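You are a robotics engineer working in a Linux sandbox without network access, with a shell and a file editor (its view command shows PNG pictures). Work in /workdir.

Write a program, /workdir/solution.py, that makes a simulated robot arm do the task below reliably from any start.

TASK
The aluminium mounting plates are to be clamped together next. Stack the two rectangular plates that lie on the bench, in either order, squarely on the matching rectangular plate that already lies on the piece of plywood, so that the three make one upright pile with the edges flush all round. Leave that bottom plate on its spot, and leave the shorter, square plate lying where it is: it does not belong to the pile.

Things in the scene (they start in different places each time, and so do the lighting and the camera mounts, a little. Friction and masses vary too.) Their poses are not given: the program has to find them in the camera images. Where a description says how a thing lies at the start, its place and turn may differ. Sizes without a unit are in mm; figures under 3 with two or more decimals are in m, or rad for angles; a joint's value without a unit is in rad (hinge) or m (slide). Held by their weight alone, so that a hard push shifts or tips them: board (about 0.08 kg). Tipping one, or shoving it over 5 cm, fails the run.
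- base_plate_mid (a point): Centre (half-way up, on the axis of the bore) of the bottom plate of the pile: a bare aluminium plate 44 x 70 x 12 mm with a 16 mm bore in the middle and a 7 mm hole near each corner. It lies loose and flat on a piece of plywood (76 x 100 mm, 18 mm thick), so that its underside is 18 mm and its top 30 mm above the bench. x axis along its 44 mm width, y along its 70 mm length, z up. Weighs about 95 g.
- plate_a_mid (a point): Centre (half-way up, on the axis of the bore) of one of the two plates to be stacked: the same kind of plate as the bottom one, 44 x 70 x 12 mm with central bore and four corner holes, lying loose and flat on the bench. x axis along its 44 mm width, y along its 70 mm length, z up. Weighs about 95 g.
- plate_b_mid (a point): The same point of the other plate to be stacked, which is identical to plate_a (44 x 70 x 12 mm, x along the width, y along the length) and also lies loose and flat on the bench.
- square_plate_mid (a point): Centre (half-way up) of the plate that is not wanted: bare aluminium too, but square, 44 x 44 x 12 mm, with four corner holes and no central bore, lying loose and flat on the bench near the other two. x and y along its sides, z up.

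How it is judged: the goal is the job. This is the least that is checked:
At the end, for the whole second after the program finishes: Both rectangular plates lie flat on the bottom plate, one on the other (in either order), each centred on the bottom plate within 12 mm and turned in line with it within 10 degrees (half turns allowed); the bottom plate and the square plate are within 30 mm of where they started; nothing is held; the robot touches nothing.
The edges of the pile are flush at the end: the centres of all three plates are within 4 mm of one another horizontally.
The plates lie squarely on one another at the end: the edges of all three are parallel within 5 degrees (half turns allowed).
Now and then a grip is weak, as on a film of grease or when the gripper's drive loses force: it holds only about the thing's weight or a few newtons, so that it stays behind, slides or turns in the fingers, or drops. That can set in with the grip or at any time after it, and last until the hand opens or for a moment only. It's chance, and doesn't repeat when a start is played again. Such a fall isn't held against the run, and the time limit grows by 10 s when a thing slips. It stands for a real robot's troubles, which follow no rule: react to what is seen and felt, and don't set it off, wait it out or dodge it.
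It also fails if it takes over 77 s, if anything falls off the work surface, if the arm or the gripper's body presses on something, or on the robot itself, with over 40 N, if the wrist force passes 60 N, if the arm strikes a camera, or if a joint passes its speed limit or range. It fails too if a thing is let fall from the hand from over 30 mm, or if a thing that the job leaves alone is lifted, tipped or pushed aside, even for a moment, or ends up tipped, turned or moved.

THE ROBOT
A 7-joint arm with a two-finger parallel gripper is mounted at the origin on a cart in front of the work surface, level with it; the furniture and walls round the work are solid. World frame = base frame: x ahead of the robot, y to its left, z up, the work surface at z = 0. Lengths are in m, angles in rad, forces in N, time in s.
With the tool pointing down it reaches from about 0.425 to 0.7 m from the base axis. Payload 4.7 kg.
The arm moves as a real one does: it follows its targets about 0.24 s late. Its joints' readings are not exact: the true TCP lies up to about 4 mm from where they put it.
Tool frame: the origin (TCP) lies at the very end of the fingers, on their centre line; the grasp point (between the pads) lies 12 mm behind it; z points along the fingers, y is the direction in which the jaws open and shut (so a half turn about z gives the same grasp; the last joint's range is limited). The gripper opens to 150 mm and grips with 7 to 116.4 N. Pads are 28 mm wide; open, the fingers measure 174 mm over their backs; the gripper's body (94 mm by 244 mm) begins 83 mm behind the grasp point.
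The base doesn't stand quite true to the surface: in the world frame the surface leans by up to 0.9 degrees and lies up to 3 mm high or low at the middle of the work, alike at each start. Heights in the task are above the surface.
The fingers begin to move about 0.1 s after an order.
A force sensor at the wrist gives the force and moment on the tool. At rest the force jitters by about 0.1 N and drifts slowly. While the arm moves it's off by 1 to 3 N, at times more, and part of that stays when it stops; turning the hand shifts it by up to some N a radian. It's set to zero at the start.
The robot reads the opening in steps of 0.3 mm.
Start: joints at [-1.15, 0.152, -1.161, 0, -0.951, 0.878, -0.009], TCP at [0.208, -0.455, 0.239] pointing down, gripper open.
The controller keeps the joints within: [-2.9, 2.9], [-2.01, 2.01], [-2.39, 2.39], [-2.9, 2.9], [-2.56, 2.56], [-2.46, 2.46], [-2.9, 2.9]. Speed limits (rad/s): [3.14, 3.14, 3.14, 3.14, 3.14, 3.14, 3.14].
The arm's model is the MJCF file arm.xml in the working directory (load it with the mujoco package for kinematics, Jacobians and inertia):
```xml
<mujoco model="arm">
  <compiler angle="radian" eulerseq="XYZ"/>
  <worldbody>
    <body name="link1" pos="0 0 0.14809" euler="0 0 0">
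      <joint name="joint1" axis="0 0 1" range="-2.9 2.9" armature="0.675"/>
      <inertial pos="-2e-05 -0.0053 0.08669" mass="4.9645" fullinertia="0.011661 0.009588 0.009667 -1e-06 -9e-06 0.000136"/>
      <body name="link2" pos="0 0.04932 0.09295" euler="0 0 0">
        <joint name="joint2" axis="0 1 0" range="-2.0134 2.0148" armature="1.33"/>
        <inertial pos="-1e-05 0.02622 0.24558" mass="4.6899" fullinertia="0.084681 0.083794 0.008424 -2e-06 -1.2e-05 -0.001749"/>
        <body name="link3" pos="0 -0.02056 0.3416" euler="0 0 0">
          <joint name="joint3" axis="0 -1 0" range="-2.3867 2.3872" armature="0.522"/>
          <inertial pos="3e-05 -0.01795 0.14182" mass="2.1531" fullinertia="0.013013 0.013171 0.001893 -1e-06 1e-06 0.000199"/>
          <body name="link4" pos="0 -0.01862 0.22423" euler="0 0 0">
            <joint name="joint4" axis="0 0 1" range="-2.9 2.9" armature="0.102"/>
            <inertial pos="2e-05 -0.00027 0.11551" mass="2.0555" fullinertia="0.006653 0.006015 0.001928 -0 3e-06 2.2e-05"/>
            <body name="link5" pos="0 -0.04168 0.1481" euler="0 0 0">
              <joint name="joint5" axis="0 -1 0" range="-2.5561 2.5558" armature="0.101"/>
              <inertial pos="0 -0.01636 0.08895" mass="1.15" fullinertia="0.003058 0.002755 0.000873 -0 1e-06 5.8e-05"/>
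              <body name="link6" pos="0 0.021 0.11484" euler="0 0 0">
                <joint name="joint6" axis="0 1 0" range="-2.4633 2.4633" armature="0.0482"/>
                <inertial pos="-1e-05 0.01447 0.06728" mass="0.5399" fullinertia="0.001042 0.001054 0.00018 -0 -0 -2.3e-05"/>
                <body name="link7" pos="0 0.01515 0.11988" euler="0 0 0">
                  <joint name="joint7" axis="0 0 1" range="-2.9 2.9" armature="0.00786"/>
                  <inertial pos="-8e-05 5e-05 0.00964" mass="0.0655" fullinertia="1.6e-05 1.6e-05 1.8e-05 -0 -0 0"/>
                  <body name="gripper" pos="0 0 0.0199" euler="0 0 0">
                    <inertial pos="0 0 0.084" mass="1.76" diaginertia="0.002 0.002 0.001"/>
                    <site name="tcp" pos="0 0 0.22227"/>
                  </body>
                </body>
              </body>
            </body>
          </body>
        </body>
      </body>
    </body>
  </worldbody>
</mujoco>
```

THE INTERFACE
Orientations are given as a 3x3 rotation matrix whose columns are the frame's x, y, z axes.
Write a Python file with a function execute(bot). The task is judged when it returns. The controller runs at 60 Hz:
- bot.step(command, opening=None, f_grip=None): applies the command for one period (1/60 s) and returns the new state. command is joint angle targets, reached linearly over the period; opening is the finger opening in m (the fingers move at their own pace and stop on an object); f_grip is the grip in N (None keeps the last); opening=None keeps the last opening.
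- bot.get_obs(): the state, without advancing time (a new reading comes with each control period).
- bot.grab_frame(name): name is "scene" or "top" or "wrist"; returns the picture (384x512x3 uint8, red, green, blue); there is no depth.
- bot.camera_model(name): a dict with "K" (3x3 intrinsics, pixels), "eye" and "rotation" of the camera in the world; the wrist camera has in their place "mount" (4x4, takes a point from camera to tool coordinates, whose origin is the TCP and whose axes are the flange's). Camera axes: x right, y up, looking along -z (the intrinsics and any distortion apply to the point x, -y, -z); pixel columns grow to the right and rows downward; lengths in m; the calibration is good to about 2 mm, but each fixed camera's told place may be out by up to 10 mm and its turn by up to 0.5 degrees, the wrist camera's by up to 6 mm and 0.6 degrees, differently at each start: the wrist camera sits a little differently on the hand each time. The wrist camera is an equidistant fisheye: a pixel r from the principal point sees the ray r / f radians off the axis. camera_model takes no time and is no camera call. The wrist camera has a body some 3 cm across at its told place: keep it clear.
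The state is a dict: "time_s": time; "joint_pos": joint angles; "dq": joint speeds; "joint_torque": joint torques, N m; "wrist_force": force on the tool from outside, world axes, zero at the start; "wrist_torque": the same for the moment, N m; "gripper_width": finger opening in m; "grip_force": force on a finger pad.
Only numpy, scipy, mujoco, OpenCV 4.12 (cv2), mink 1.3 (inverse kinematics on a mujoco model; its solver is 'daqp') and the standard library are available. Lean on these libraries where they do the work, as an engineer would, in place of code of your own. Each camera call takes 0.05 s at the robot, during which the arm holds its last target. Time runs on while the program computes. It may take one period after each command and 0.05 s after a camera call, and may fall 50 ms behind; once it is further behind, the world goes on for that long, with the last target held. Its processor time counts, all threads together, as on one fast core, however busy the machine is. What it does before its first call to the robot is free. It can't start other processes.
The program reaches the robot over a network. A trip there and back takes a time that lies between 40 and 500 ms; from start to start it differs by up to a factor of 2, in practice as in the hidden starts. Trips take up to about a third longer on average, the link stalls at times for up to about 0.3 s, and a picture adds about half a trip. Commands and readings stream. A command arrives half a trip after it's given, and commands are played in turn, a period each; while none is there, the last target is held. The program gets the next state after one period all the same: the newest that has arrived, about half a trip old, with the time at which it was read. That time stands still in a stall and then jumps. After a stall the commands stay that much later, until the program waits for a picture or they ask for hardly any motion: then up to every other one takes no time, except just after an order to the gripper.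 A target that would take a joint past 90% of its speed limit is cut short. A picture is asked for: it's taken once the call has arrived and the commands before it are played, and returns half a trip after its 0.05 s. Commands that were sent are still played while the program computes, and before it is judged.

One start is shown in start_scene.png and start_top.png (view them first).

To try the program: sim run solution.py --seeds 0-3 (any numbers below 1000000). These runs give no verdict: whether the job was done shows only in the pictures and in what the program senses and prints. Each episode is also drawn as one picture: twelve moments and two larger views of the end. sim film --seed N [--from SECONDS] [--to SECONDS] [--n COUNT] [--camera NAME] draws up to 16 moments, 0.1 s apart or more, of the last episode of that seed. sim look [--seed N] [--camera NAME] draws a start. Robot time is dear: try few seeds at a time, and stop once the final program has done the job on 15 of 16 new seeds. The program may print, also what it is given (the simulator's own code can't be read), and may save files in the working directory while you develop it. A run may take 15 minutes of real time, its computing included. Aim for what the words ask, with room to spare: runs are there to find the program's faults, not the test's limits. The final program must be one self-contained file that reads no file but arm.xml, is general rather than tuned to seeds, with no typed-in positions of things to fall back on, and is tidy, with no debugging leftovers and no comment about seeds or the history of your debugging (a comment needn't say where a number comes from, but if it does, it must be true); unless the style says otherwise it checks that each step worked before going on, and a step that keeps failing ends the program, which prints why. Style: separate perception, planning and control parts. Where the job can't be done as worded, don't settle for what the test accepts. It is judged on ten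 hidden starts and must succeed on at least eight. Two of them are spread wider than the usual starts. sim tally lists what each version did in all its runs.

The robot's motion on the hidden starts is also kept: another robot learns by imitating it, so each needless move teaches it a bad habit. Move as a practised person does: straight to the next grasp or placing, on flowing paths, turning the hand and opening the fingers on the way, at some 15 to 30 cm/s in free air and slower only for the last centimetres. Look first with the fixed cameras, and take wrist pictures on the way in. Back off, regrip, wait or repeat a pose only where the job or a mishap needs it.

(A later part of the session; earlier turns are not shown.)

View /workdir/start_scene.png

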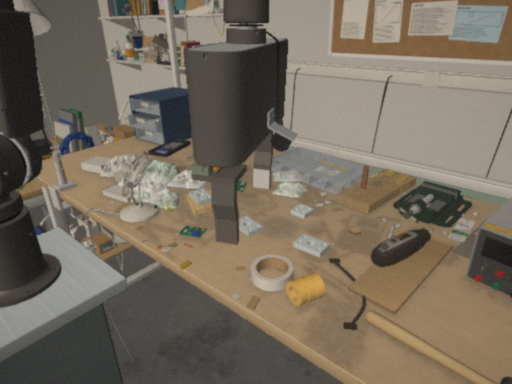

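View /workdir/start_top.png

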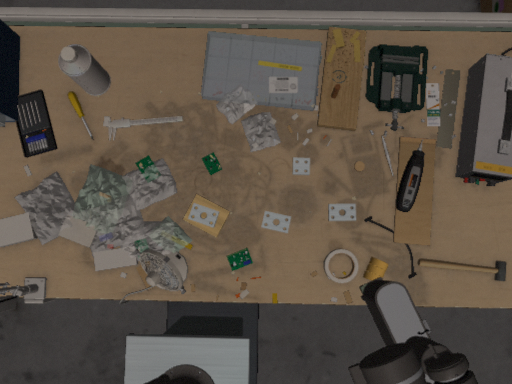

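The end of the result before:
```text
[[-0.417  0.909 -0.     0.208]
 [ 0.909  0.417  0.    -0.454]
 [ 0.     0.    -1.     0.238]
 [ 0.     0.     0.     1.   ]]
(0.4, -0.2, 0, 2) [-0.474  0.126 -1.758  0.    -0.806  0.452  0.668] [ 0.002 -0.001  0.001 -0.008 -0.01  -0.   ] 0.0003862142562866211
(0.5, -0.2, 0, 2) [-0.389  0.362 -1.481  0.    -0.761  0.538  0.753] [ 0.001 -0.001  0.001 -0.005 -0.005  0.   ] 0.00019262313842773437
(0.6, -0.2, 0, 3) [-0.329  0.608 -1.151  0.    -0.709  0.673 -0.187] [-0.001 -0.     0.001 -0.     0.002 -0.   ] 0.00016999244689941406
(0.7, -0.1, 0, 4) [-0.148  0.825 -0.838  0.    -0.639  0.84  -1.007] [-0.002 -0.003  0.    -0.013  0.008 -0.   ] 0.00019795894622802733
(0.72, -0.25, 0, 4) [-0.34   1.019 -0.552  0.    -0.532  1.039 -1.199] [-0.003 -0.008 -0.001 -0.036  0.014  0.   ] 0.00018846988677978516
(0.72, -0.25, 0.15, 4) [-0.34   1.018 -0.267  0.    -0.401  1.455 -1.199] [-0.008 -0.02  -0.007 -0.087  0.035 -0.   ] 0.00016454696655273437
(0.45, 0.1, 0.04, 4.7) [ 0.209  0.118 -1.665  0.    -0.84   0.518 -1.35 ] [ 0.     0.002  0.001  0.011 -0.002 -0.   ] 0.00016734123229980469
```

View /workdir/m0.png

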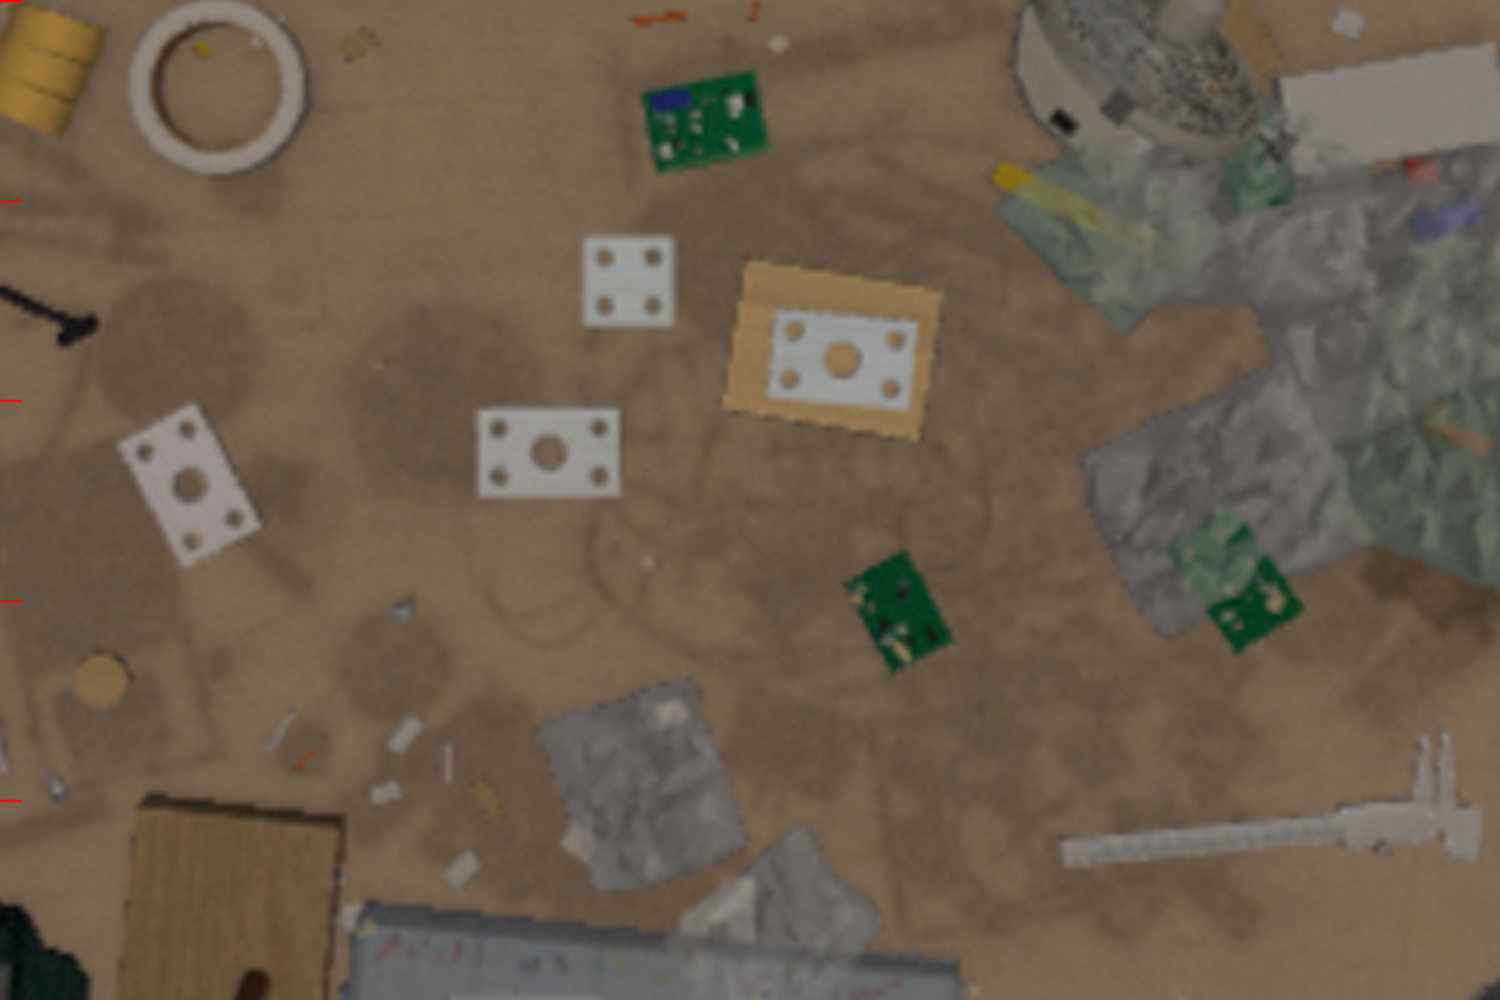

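```bash
cd /workdir; cat > probe1.py <<'E'
import numpy as np, pickle, mujoco, mink
m=mujoco.MjModel.from_xml_path('arm.xml')
def T(x,y,z,a):
    M=np.eye(4); M[:3,0]=np.cos(a),np.sin(a),0; M[:3,2]=0,0,-1; M[:3,1]=np.cross(M[:3,2],M[:3,0]); M[:3,3]=x,y,z; return M
def execute(bot):
    D={'cams':{n:bot.camera_model(n) for n in('top','scene','wrist')},'im':[],'log':[]}
    s=bot.get_obs(); q0=np.array(s['joint_pos'])
    c=mink.Configuration(m); c.update(q0)
    ft=mink.FrameTask('tcp','site',1.,.3); pt=mink.PostureTask(m,np.array([0,1,1,5,1,1,0])*1e-3); pt.set_target(q0)
    M=c.get_transform_frame_to_world('tcp','site').as_matrix()
    cur=[np.r_[M[:3,3],np.arctan2(M[1,0],M[0,0])]]; op=[.15]; tag=['']
    def step(p):
        ft.set_target(mink.SE3.from_matrix(T(*p)))
        v=mink.solve_ik(c,[ft,pt],1.,'daqp',1e-6)
        c.integrate_inplace(v*min(1,.03/max(1e-9,abs(v).max())),1.); cur[0]=np.array(p)
        s=bot.step(c.q.copy(),opening=op[0],f_grip=40); D['log'].append(dict(s,cmd=c.q.copy(),p=np.array(p),tag=tag[0])); return s
    def pic(n='wrist'):
        a=bot.get_obs(); im=bot.grab_frame(n); D['im'].append(dict(n=n,im=im,pre=a,post=bot.get_obs(),i=len(D['log'])))
    def wait(t):
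        for i in range(int(t*60)): step(cur[0])
    def move(p,t,pics=()):
        a=cur[0].copy();p=np.array(p); n=int(t*60)
        for i in range(1,n+1):
            u=i/n; step(a+(p-a)*u**3*(10-15*u+6*u*u))
            if i in [int(f*n) for f in pics]: pic()
    def touch(zmin,v=.008,thr=5):
        tag[0]='touch'; wait(.4); f0=np.mean([l['wrist_force'][2] for l in D['log'][-5:]]); p=cur[0].copy()
        while p[2]>zmin:
            p[2]-=v/60; s=step(p)
            if s['wrist_force'][2]-f0>thr: break
        wait(.4); tag[0]=''
    pic('top');pic()
    op[0]=.07
    move((.5,-.39,.10,3.65),2.0,(.7,1.)); wait(.6); pic()
    move((.542,-.405,.07,3.65),.7);wait(.6);pic()
    move((.60,-.32,.010,3.65),1.0);touch(-.008)
    move((.60,-.32,.08,3.65),.6)
    move((.526,-.29,.07,4.71),1.0,(1.,));wait(.6);pic()
    move((.526,-.226,.07,2.6),1.6);wait(.6);pic()
    op[0]=.09
    move((.526,-.226,.07,4.71),1.6);wait(.6);pic()
    move((.526,-.226,.010,4.71),.7);touch(-.008)
    move(cur[0]+[0,0,.004,0],.2);wait(.4);pic()
    op[0]=.02; wait(1.0);pic()
    move((.526,-.226,.06,4.71),.6);wait(.4);pic()
    move((.482,-.14,.065,4.62),.8,(.6,1.));wait(.6);pic();pic('top');pic('scene')
    move((.478,-.080,.044,4.62),.7);wait(.5);pic()
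    touch(.022);pic()
    op[0]=.065;wait(.5);pic()
    move(cur[0]+[0,0,.03,0],.5)
    move((.482,-.14,.075,4.62),.7);wait(.6);pic()
    move((.60,0.,.06,4.62),1.);move((.60,0.04,.010,4.62),.7);touch(-.008)
    move(cur[0]+[0,0,.08,0],.6); move((.42,-.29,.08,4.62),1.6,(.5,));move((.42,-.29,.01,4.62),.7);touch(-.008)
    move(cur[0]+[0,0,.05,0],.5)
    pickle.dump(D,open('dev/p1.pkl','wb'))
E
sim run probe1.py --seeds 0; python -c "
import pickle,cv2,numpy as np
D=pickle.load(open('dev/p1.pkl','rb'))
ims=[]
for k,p in enumerate(D['im']):
  im=p['im'][...,::-1].copy(); cv2.putText(im,str(k),(5,20),0,.7,(0,0,255),2); ims.append(im); print(k,p['n'],p['pre']['time_s'],p['post']['time_s'])
while len(ims)%4: ims.append(ims[0]*0)
cv2.imwrite('m0.png',np.vstack([np.hstack(ims[i:i+4]) for i in range(0,len(ims),4)]))
"
```

View /workdir/m0.png

```text
seed 0: ran (39.64 s, 0.05 s of it while the program computed)
  peaks (forces smoothed over 0.04 s; joint_speed as a share of its limit): {'wrist_N': 24.18, 'joint_speed': 0.58}
seed 0 drawn, picture: /workdir/pics/film_2_0.png
1 run
0 top 0.0 0.1083
1 wrist 0.1083 0.2417
2 wrist 1.6417 1.7833
3 wrist 2.3833 2.5167
4 wrist 3.1167 3.25
5 wrist 4.55 4.6833
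6 wrist 9.3333 9.475
7 wrist 10.075 10.2167
8 wrist 12.4167 12.5583
9 wrist 14.7583 14.9
10 wrist 18.0833 18.2167
11 wrist 19.2167 19.35
12 wrist 20.35 20.4833
13 wrist 20.95 21.0917
14 wrist 21.425 21.5667
15 wrist 22.1667 22.3083
16 top 22.3083 22.4417
17 scene 22.4417 22.5667
18 wrist 23.7667 23.9
19 wrist 26.3167 26.45
20 wrist 26.9167 27.275
21 wrist 29.075 29.2167
22 wrist 34.4333 34.5833
```

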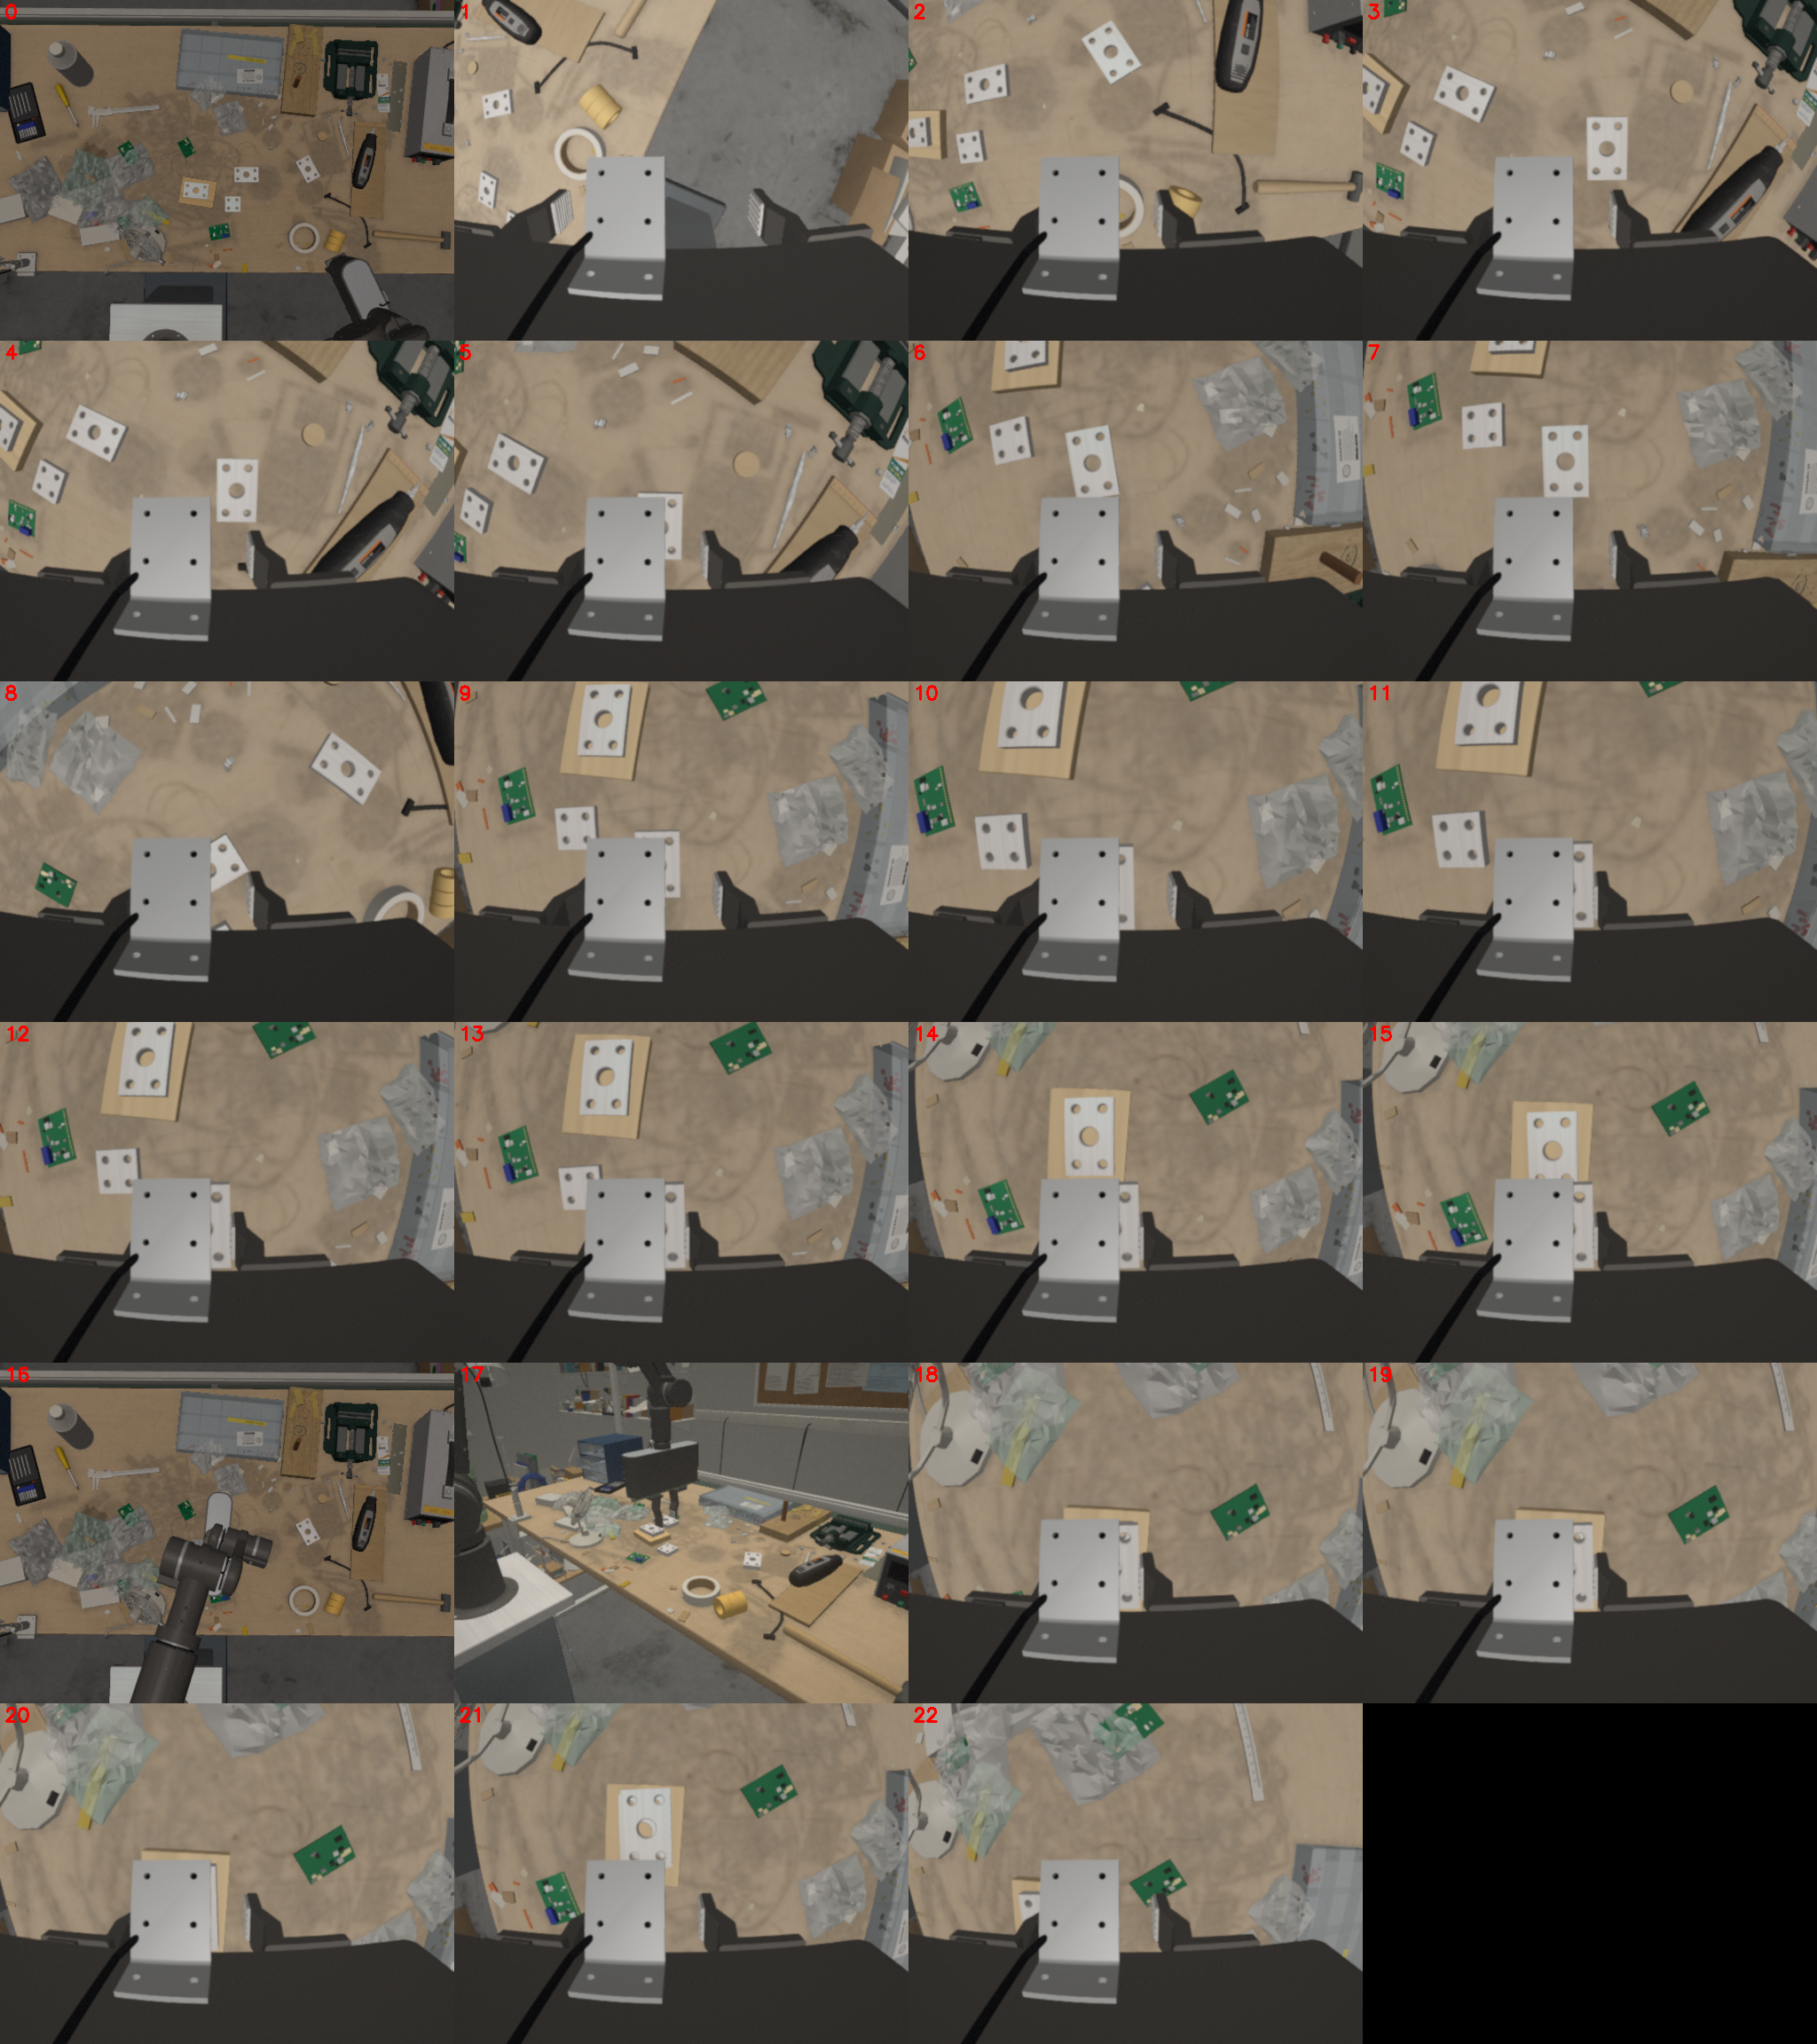

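```bash
cd /workdir; cat > dev/a1.py <<'E'
import pickle,cv2,numpy as np,mujoco
D=pickle.load(open('dev/p1.pkl','rb'))
m=mujoco.MjModel.from_xml_path('arm.xml');d=mujoco.MjData(m)
def fk(q):
    d.qpos[:]=q;mujoco.mj_kinematics(m,d);M=np.eye(4);M[:3,:3]=d.site_xmat[0].reshape(3,3);M[:3,3]=d.site_xpos[0];return M
np.set_printoptions(precision=2,suppress=True,linewidth=170)
if __name__=='__main__':
  for i,l in enumerate(D['log']):
    t=l['time_s']
    if (l['tag'] or 17.5<t<20 or 26<t<28) and i%6==0 or (8.3<t<9.5 and i%3==0):
        M=fk(l['joint_pos']);print(f"{t:.2f}",l['tag'],l['p'][:3]*1e3,(M[:3,3]-l['p'][:3])*1e3,l['wrist_force'],round(l['gripper_width'],4),round(l['grip_force'],1))
  z=[cv2.resize(D['im'][k]['im'][80:300,170:310,::-1],None,fx=3.4,fy=3.4,interpolation=cv2.INTER_CUBIC) for k in (7,10,11,15,18,19,20,21)]
  cv2.imwrite('m0.png',np.vstack([np.hstack(z[:4]),np.hstack(z[4:])]))
E
python dev/a1.py
```

View /workdir/m0.png

```text
5.70 touch [ 600. -320.   10.] [ -7.59 -10.73   9.38] [-0.73 -1.59  3.  ] 0.0701 0.0
5.80 touch [ 600. -320.   10.] [-0.94  0.07  4.63] [ 0.13 -0.65  2.68] 0.0701 0.0
5.90 touch [ 600. -320.   10.] [0.51 1.66 2.31] [-0.87 -2.17  3.15] 0.0701 0.0
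6.00 touch [ 600. -320.   10.] [-0.66 -1.13  1.2 ] [-0.32 -1.03  3.3 ] 0.0701 0.0
6.10 touch [ 600.   -320.      9.87] [-2.21 -4.25  0.8 ] [-0.65 -1.01  3.14] 0.0701 0.0
6.20 touch [ 600.   -320.      9.07] [-2.5  -4.81  1.3 ] [-1.75 -2.87  3.14] 0.0701 0.0
6.30 touch [ 600.   -320.      8.27] [-1.07 -2.26  1.87] [-0.45 -0.56  3.15] 0.0701 0.0
6.40 touch [ 600.   -320.      7.47] [-0.51 -1.14  2.12] [-1.1  -1.8   2.89] 0.0701 0.0
6.50 touch [ 600.   -320.      6.67] [-0.25 -0.52  2.19] [-0.97 -1.29  3.03] 0.0701 0.0
6.60 touch [ 600.   -320.      5.87] [-0.18 -0.34  2.23] [-0.96 -1.59  3.08] 0.0701 0.0
6.70 touch [ 600.   -320.      5.07] [-0.21 -0.41  2.25] [-0.76 -1.62  3.22] 0.0701 0.0
6.80 touch [ 600.   -320.      4.27] [-0.03 -0.03  2.25] [-0.98 -1.45  3.13] 0.0701 0.0
6.90 touch [ 600.   -320.      3.47] [0.07 0.13 2.27] [-1.13 -1.52  3.41] 0.0701 0.0
7.00 touch [ 600.   -320.      2.67] [0.12 0.24 2.27] [-0.98 -1.29  3.16] 0.0701 0.0
7.10 touch [ 600.   -320.      1.87] [0.14 0.25 2.28] [-0.92 -1.31  3.22] 0.0701 0.0
7.20 touch [ 600.   -320.      1.07] [0.14 0.27 2.66] [-1.   -1.39  4.  ] 0.0701 0.3
7.30 touch [ 600.   -320.      0.27] [0.13 0.27 3.4 ] [-0.55 -1.66  7.64] 0.0701 2.3
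7.40 touch [ 600. -320.    0.] [0.13 0.27 3.63] [-1.06 -1.54 10.67] 0.0701 3.8
7.50 touch [ 600. -320.    0.] [0.14 0.27 3.6 ] [-1.47 -1.41 13.22] 0.0701 5.0
7.60 touch [ 600. -320.    0.] [0.13 0.27 3.58] [-1.78 -1.22 14.66] 0.0701 5.7
7.70 touch [ 600. -320.    0.] [0.14 0.26 3.57] [-1.91 -1.15 15.31] 0.0701 6.1
8.35  [ 600. -320.   80.] [ -0.69   0.74 -36.95] [-1.43 -2.73  4.75] 0.0701 0.0
8.40  [ 599.8  -319.92   79.97] [  2.6   -1.06 -25.89] [-0.45 -2.18  5.74] 0.0701 0.0
8.45  [ 599.02 -319.6    79.87] [  4.85  -2.15 -17.34] [-0.21 -2.42  5.47] 0.0701 0.0
8.50  [ 597.37 -318.94   79.65] [  5.49  -2.27 -11.44] [-0.87 -1.38  4.58] 0.0701 0.0
8.55  [ 594.71 -317.85   79.28] [ 6.97 -2.74 -7.63] [-0.83 -1.71  3.69] 0.0701 0.0
8.60  [ 590.98 -316.34   78.78] [ 9.73 -3.71 -5.04] [-0.7  -1.81  3.16] 0.0701 0.0
8.65  [ 586.25 -314.43   78.14] [13.58 -5.11 -2.93] [-0.96 -2.33  2.19] 0.0701 0.0
8.70  [ 580.64 -312.15   77.38] [18.46 -7.02 -0.2 ] [-1.   -2.02  1.78] 0.0701 0.0
8.75  [ 574.35 -309.6    76.53] [24.47 -9.44  3.78] [ 0.24 -1.73  3.84] 0.0701 0.0
8.80  [ 567.61 -306.87   75.62] [ 30.28 -11.65   6.89] [ 0.84 -2.15  4.34] 0.0701 0.0
8.85  [ 560.69 -304.06   74.69] [ 34.22 -12.84   8.07] [-0.82 -1.74  2.86] 0.0701 0.0
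8.90  [ 553.86 -301.29   73.76] [ 36.91 -13.38   8.35] [-0.48 -2.68  2.65] 0.0701 0.0
8.95  [ 547.39 -298.67   72.89] [ 38.94 -13.56   8.68] [-1.93 -2.77  2.38] 0.0701 0.0
9.00  [ 541.53 -296.3    72.1 ] [ 40.09 -13.45   9.09] [-0.42 -2.51  3.86] 0.0701 0.0
9.05  [ 536.49 -294.25   71.42] [ 39.9  -13.19   9.32] [-1.25 -2.85  3.59] 0.0701 0.0
9.10  [ 532.42 -292.6    70.87] [ 38.32 -12.58   9.26] [-1.25 -2.62  3.11] 0.0701 0.0
9.15  [ 529.4  -291.38   70.46] [ 35.53 -11.42   8.99] [-0.04 -2.4   3.41] 0.0701 0.0
9.20  [ 527.42 -290.58   70.19] [31.61 -9.81  8.57] [-0.41 -3.11  2.47] 0.0701 0.0
9.25  [ 526.38 -290.15   70.05] [26.62 -7.8   8.08] [-0.53 -2.56  3.15] 0.0701 0.0
9.30  [ 526.03 -290.01   70.  ] [20.83 -5.38  7.58] [-0.89 -2.96  2.45] 0.0701 0.0
9.49  [ 526. -290.   70.] [6.65 0.57 5.9 ] [-1.26 -2.48  3.34] 0.0701 0.0
15.67 touch [ 526. -226.   10.] [-0.62  0.15 13.58] [ 0.39 -2.71  1.99] 0.09 0.0
15.77 touch [ 526. -226.   10.] [-0.56  0.13  6.45] [-0.16 -2.69  2.53] 0.09 0.0
15.87 touch [ 526. -226.   10.] [-0.13 -0.06  3.12] [-0.22 -2.43  2.72] 0.09 0.0
15.97 touch [ 526. -226.   10.] [ 0.06 -0.15  1.6 ] [-0.33 -2.49  2.9 ] 0.09 0.0
16.07 touch [ 526.   -226.      9.47] [ 0.13 -0.19  1.4 ] [-0.22 -2.78  3.05] 0.09 0.0
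16.17 touch [ 526.   -226.      8.67] [ 0.13 -0.18  1.8 ] [-0.38 -2.66  3.23] 0.09 0.0
16.27 touch [ 526.   -226.      7.87] [ 0.12 -0.17  2.11] [-0.31 -2.83  3.26] 0.09 0.0
16.37 touch [ 526.   -226.      7.07] [ 0.03 -0.14  2.21] [-0.4  -2.88  3.26] 0.09 0.0
16.47 touch [ 526.   -226.      6.27] [-0.01 -0.13  2.26] [-0.57 -2.68  3.26] 0.09 0.0
16.57 touch [ 526.   -226.      5.47] [-0.03 -0.11  2.27] [-0.31 -2.55  3.2 ] 0.09 0.0
16.67 touch [ 526.   -226.      4.67] [-0.03 -0.1   2.27] [-0.37 -2.53  3.3 ] 0.09 0.0
16.77 touch [ 526.   -226.      3.87] [-0.04 -0.11  2.28] [-0.5  -2.69  3.15] 0.09 0.0
16.87 touch [ 526.   -226.      3.07] [-0.05 -0.1   2.28] [-0.23 -2.67  3.12] 0.09 0.0
16.97 touch [ 526.   -226.      2.27] [-0.04 -0.11  2.29] [-0.43 -2.89  3.13] 0.09 0.0
17.07 touch [ 526.   -226.      1.47] [ 0.   -0.14  2.86] [-0.5  -2.82  7.34] 0.09 2.0
17.17 touch [ 526.   -226.      1.33] [ 0.01 -0.17  2.96] [-0.99 -2.43 11.51] 0.09 4.1
17.27 touch [ 526.   -226.      1.33] [ 0.02 -0.19  2.93] [-1.42 -2.18 14.42] 0.09 5.6
17.37 touch [ 526.   -226.      1.33] [ 0.01 -0.2   2.91] [-1.72 -2.13 16.12] 0.09 6.5
17.47 touch [ 526.   -226.      1.33] [ 0.01 -0.21  2.91] [-1.76 -2.2  16.9 ] 0.09 6.8
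17.57  [ 526.   -226.      2.72] [ 0.01 -0.21  1.52] [-1.87 -2.02 17.02] 0.09 7.0
17.67  [ 526.   -226.      5.31] [ 0.01 -0.2  -1.08] [-1.9  -2.15 17.34] 0.09 7.0
17.77  [ 526.   -226.      5.33] [ 0.02 -0.21 -1.09] [-1.96 -2.11 17.23] 0.09 7.0
17.87  [ 526.   -226.      5.33] [ 0.01 -0.21 -1.1 ] [-1.86 -2.17 17.3 ] 0.09 7.0
17.97  [ 526.   -226.      5.33] [ 0.02 -0.21 -1.09] [-1.93 -2.15 17.22] 0.09 7.0
18.07  [ 526.   -226.      5.33] [ 0.02 -0.21 -1.1 ] [-1.91 -1.95 17.34] 0.09 7.0
18.30  [ 526.   -226.      5.33] [ 0.02 -0.21 -1.1 ] [-1.72 -2.12 17.26] 0.09 7.0
18.40  [ 526.   -226.      5.33] [-0.75 -0.19 -1.21] [-5.84 -1.05 21.2 ] 0.0884 8.3
18.50  [ 526.   -226.      5.33] [-3.6  -1.53 -1.49] [-6.11 -1.57 13.34] 0.0716 4.7
18.60  [ 526.   -226.      5.33] [-3.71 -2.56 -1.51] [-5.   -2.17 15.12] 0.0501 5.7
18.70  [ 526.   -226.      5.33] [-3.77 -2.59 -1.51] [-6.66 -2.5  16.03] 0.0437 40.5
18.80  [ 526.   -226.      5.33] [-3.77 -2.58 -1.51] [-6.74 -2.46 15.69] 0.0437 40.5
18.90  [ 526.   -226.      5.33] [-3.77 -2.59 -1.51] [-6.76 -2.54 15.74] 0.0437 40.5
19.00  [ 526.   -226.      5.33] [-3.77 -2.59 -1.51] [-6.79 -2.61 15.87] 0.0437 40.5
19.10  [ 526.   -226.      5.33] [-3.77 -2.59 -1.51] [-6.66 -2.49 15.84] 0.0437 40.5
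19.20  [ 526.   -226.      5.33] [-3.77 -2.59 -1.51] [-6.66 -2.58 15.85] 0.0437 40.5
19.43  [ 526.   -226.      6.51] [-3.77 -2.59 -2.69] [-6.74 -2.41 15.96] 0.0437 40.5
19.53  [ 526.   -226.     14.65] [ -3.77  -2.59 -10.83] [-6.77 -2.47 15.81] 0.0437 40.5
19.63  [ 526.   -226.     29.83] [ -3.76  -2.59 -26.  ] [-6.65 -2.4  15.87] 0.0437 40.5
19.73  [ 526.   -226.     46.19] [ -3.71  -2.15 -42.18] [-1.11 -4.49  1.1 ] 0.0437 39.8
19.83  [ 526.   -226.     57.06] [ -3.17   3.02 -45.33] [-0.3  -0.45 -0.84] 0.0437 39.8
19.93  [ 526.   -226.     59.99] [ -1.41   3.75 -31.11] [ 0.02 -1.57  2.49] 0.0437 39.8
23.98 touch [478. -80.  44.] [ 0.01 -0.16  0.05] [-0.46 -2.74  2.16] 0.0437 39.8
24.08 touch [478. -80.  44.] [ 0.   -0.08  0.03] [-0.37 -2.73  2.09] 0.0437 39.8
24.18 touch [478. -80.  44.] [ 0.02 -0.01  0.02] [-0.47 -2.68  2.07] 0.0437 39.8
24.28 touch [478. -80.  44.] [0.02 0.05 0.01] [-0.31 -2.58  2.09] 0.0437 39.8
24.38 touch [478.   -80.    43.33] [0.02 0.09 0.67] [-0.45 -2.78  1.98] 0.0437 39.8
24.48 touch [478.   -80.    42.53] [0.01 0.12 1.44] [-0.33 -2.67  1.92] 0.0437 39.8
24.58 touch [478.   -80.    41.73] [-0.08  0.14  2.05] [-0.58 -2.63  2.31] 0.0437 39.8
24.68 touch [478.   -80.    40.93] [0.29 0.09 2.55] [-0.5  -2.5   2.21] 0.0437 39.8
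24.78 touch [478.   -80.    40.13] [0.36 0.08 2.95] [-0.74 -2.59  2.1 ] 0.0437 39.8
24.88 touch [478.   -80.    39.33] [0.48 0.05 3.34] [-0.41 -2.49  2.22] 0.0437 39.8
24.98 touch [478.   -80.    38.53] [0.62 0.04 3.71] [-0.56 -2.64  2.17] 0.0437 39.8
25.08 touch [478.   -80.    37.73] [0.77 0.   4.08] [-0.52 -2.49  1.89] 0.0437 39.8
25.18 touch [478.   -80.    36.93] [ 0.77 -0.01  3.79] [-0.43 -2.84  2.04] 0.0437 39.8
25.28 touch [478.   -80.    36.13] [0.33 0.07 3.16] [-0.48 -2.79  2.19] 0.0437 39.8
25.38 touch [478.   -80.    35.33] [0.23 0.1  2.78] [-0.63 -2.5   1.98] 0.0437 39.8
25.48 touch [478.   -80.    34.53] [0.13 0.12 2.53] [-0.41 -2.42  2.12] 0.0437 39.8
25.58 touch [478.   -80.    33.73] [0.08 0.13 2.39] [-0.14 -2.62  1.9 ] 0.0437 39.8
25.68 touch [478.   -80.    32.93] [0.05 0.13 2.33] [-0.68 -2.47  2.09] 0.0437 39.8
25.78 touch [478.   -80.    32.13] [0.05 0.13 2.3 ] [-0.39 -2.35  2.24] 0.0437 39.8
25.88 touch [478.   -80.    31.33] [0.06 0.13 2.6 ] [-0.93 -2.38  4.82] 0.0437 40.0
25.98 touch [478.   -80.    31.07] [0.06 0.13 2.76] [-1.68 -2.02 10.41] 0.0437 41.3
26.08 touch [478.   -80.    31.07] [0.06 0.13 2.72] [-2.45 -1.89 14.28] 0.0437 41.7
26.18 touch [478.   -80.    31.07] [0.06 0.13 2.69] [-2.79 -1.78 16.54] 0.0437 41.9
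26.28 touch [478.   -80.    31.07] [0.06 0.14 2.69] [-3.07 -1.73 17.53] 0.0437 42.0
26.52  [478.   -80.    31.07] [0.05 0.14 2.67] [-3.26 -1.68 18.21] 0.0437 42.1
26.62  [478.   -80.    31.07] [0.16 0.13 2.67] [-3.64 -1.56 16.43] 0.0441 13.9
26.72  [478.   -80.    31.07] [ 7.25 -0.7   3.13] [ 2.72 -2.12 16.16] 0.0586 7.0
26.82  [478.   -80.    31.07] [ 9.64 -0.66  3.36] [ 3.08 -2.84 14.49] 0.064 5.7
26.92  [478.   -80.    31.07] [ 9.63 -0.66  3.35] [ 2.96 -2.65 14.56] 0.065 5.7
27.34  [478.   -80.    31.64] [ 9.63 -0.67  2.77] [ 3.05 -2.66 14.71] 0.065 5.7
27.44  [478.   -80.    37.36] [ 9.62 -0.67 -2.95] [ 2.91 -2.59 14.61] 0.065 5.7
27.54  [478.   -80.    47.94] [  9.63  -0.67 -13.53] [ 3.13 -2.7  14.53] 0.065 5.7
27.64  [478.   -80.    57.41] [  9.6   -0.66 -22.98] [ 3.23 -2.74 13.59] 0.065 5.3
27.74  [478.   -80.    60.99] [  0.8    0.79 -25.65] [-0.8  -2.84  1.39] 0.065 0.0
27.84  [478.03 -80.45  61.17] [ -3.81   2.05 -18.85] [-0.83 -2.55  2.41] 0.065 0.0
27.94  [478.37 -85.48  62.34] [  0.22   6.33 -10.47] [-0.29 -3.13  4.04] 0.065 0.0
30.98 touch [600.  40.  10.] [  1.28 -23.34  27.24] [-0.51  5.24  4.09] 0.065 0.0
31.08 touch [600.  40.  10.] [  0.05 -10.38  15.6 ] [-0.35 -0.07  2.92] 0.065 0.0
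31.18 touch [600.  40.  10.] [-0.62  1.02  7.78] [-0.8   3.27  2.55] 0.065 0.0
31.28 touch [600.  40.  10.] [-0.3   0.64  3.75] [-0.35 -2.81  2.42] 0.065 0.0
31.38 touch [600.    40.     9.47] [ 0.04 -0.48  2.43] [-0.43 -2.29  2.97] 0.065 0.0
31.48 touch [600.    40.     8.67] [ 0.21 -1.12  2.36] [-0.57 -2.64  3.41] 0.065 0.0
31.58 touch [600.    40.     7.87] [ 0.26 -1.21  2.46] [-0.53 -2.46  3.18] 0.065 0.0
31.68 touch [600.    40.     7.07] [ 0.15 -0.83  2.45] [-0.4  -2.39  3.29] 0.065 0.0
31.78 touch [600.    40.     6.27] [ 0.09 -0.37  2.42] [-0.26 -2.35  3.19] 0.065 0.0
31.88 touch [600.    40.     5.47] [ 0.04 -0.05  2.39] [-0.44 -2.4   3.18] 0.065 0.0
31.98 touch [600.    40.     4.67] [0.01 0.15 2.37] [-0.35 -2.46  3.26] 0.065 0.0
32.08 touch [600.    40.     3.87] [-0.01  0.24  2.36] [-0.33 -2.43  3.24] 0.065 0.0
32.18 touch [600.    40.     3.07] [-0.01  0.27  2.35] [-0.29 -2.55  3.41] 0.065 0.0
32.28 touch [600.    40.     2.27] [-0.01  0.29  2.35] [-0.22 -2.52  3.14] 0.065 0.0
32.38 touch [600.    40.     1.47] [-0.01  0.28  2.35] [-0.37 -2.56  3.2 ] 0.065 0.0
32.48 touch [600.    40.     0.67] [-0.01  0.24  2.35] [-0.39 -1.6   3.53] 0.065 0.0
32.58 touch [600.    40.    -0.13] [ 0.03 -0.17  2.64] [-0.4  -2.57  4.11] 0.065 0.0
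32.68 touch [600.    40.    -0.53] [ 0.05 -0.14  2.96] [-0.92 -2.83  8.97] 0.065 2.7
32.78 touch [600.    40.    -0.53] [ 0.05 -0.16  2.92] [-1.37 -2.82 12.6 ] 0.065 4.6
32.88 touch [600.    40.    -0.53] [ 0.06 -0.16  2.91] [-1.61 -2.79 14.67] 0.065 5.7
32.98 touch [600.    40.    -0.53] [ 0.05 -0.16  2.9 ] [-1.93 -2.72 15.65] 0.065 6.2
36.13 touch [ 420. -290.   10.] [-0.6   0.54 17.08] [-1.08 -2.73  2.42] 0.065 0.0
36.23 touch [ 420. -290.   10.] [-0.56  0.49  8.23] [-0.89 -2.68  1.84] 0.065 0.0
36.33 touch [ 420. -290.   10.] [-0.17  0.16  3.93] [-0.48 -2.74  2.89] 0.065 0.0
36.43 touch [ 420. -290.   10.] [ 0.09 -0.06  1.97] [-0.47 -2.6   2.96] 0.065 0.0
36.53 touch [ 420.  -290.     9.6] [ 0.15 -0.12  1.43] [-0.08 -2.62  3.06] 0.065 0.0
36.63 touch [ 420.  -290.     8.8] [ 0.15 -0.13  1.76] [-0.46 -2.5   3.31] 0.065 0.0
36.73 touch [ 420. -290.    8.] [ 0.15 -0.12  2.09] [-0.51 -2.37  3.23] 0.065 0.0
36.83 touch [ 420.  -290.     7.2] [ 0.08 -0.07  2.22] [-0.51 -2.54  3.36] 0.065 0.0
36.93 touch [ 420.  -290.     6.4] [ 0.05 -0.04  2.26] [-0.33 -2.17  3.09] 0.065 0.0
37.03 touch [ 420.  -290.     5.6] [ 0.02 -0.03  2.27] [-0.25 -2.71  3.09] 0.065 0.0
37.13 touch [ 420.  -290.     4.8] [ 0.02 -0.01  2.27] [-0.4  -2.66  3.16] 0.065 0.0
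37.23 touch [ 420. -290.    4.] [ 0.   -0.01  2.28] [-0.41 -2.55  3.36] 0.065 0.0
37.33 touch [ 420.  -290.     3.2] [ 0.01 -0.02  2.5 ] [-0.41 -2.51  4.54] 0.065 0.3
37.43 touch [ 420.   -290.      2.93] [ 0.04 -0.09  2.67] [-0.91 -2.38 11.33] 0.065 4.2
37.53 touch [ 420.   -290.      2.93] [ 0.04 -0.12  2.65] [-1.61 -1.94 14.6 ] 0.065 5.7
37.63 touch [ 420.   -290.      2.93] [ 0.05 -0.14  2.63] [-1.86 -1.75 16.54] 0.065 6.6
37.73 touch [ 420.   -290.      2.93] [ 0.05 -0.14  2.62] [-2.21 -1.49 17.61] 0.065 7.1
```

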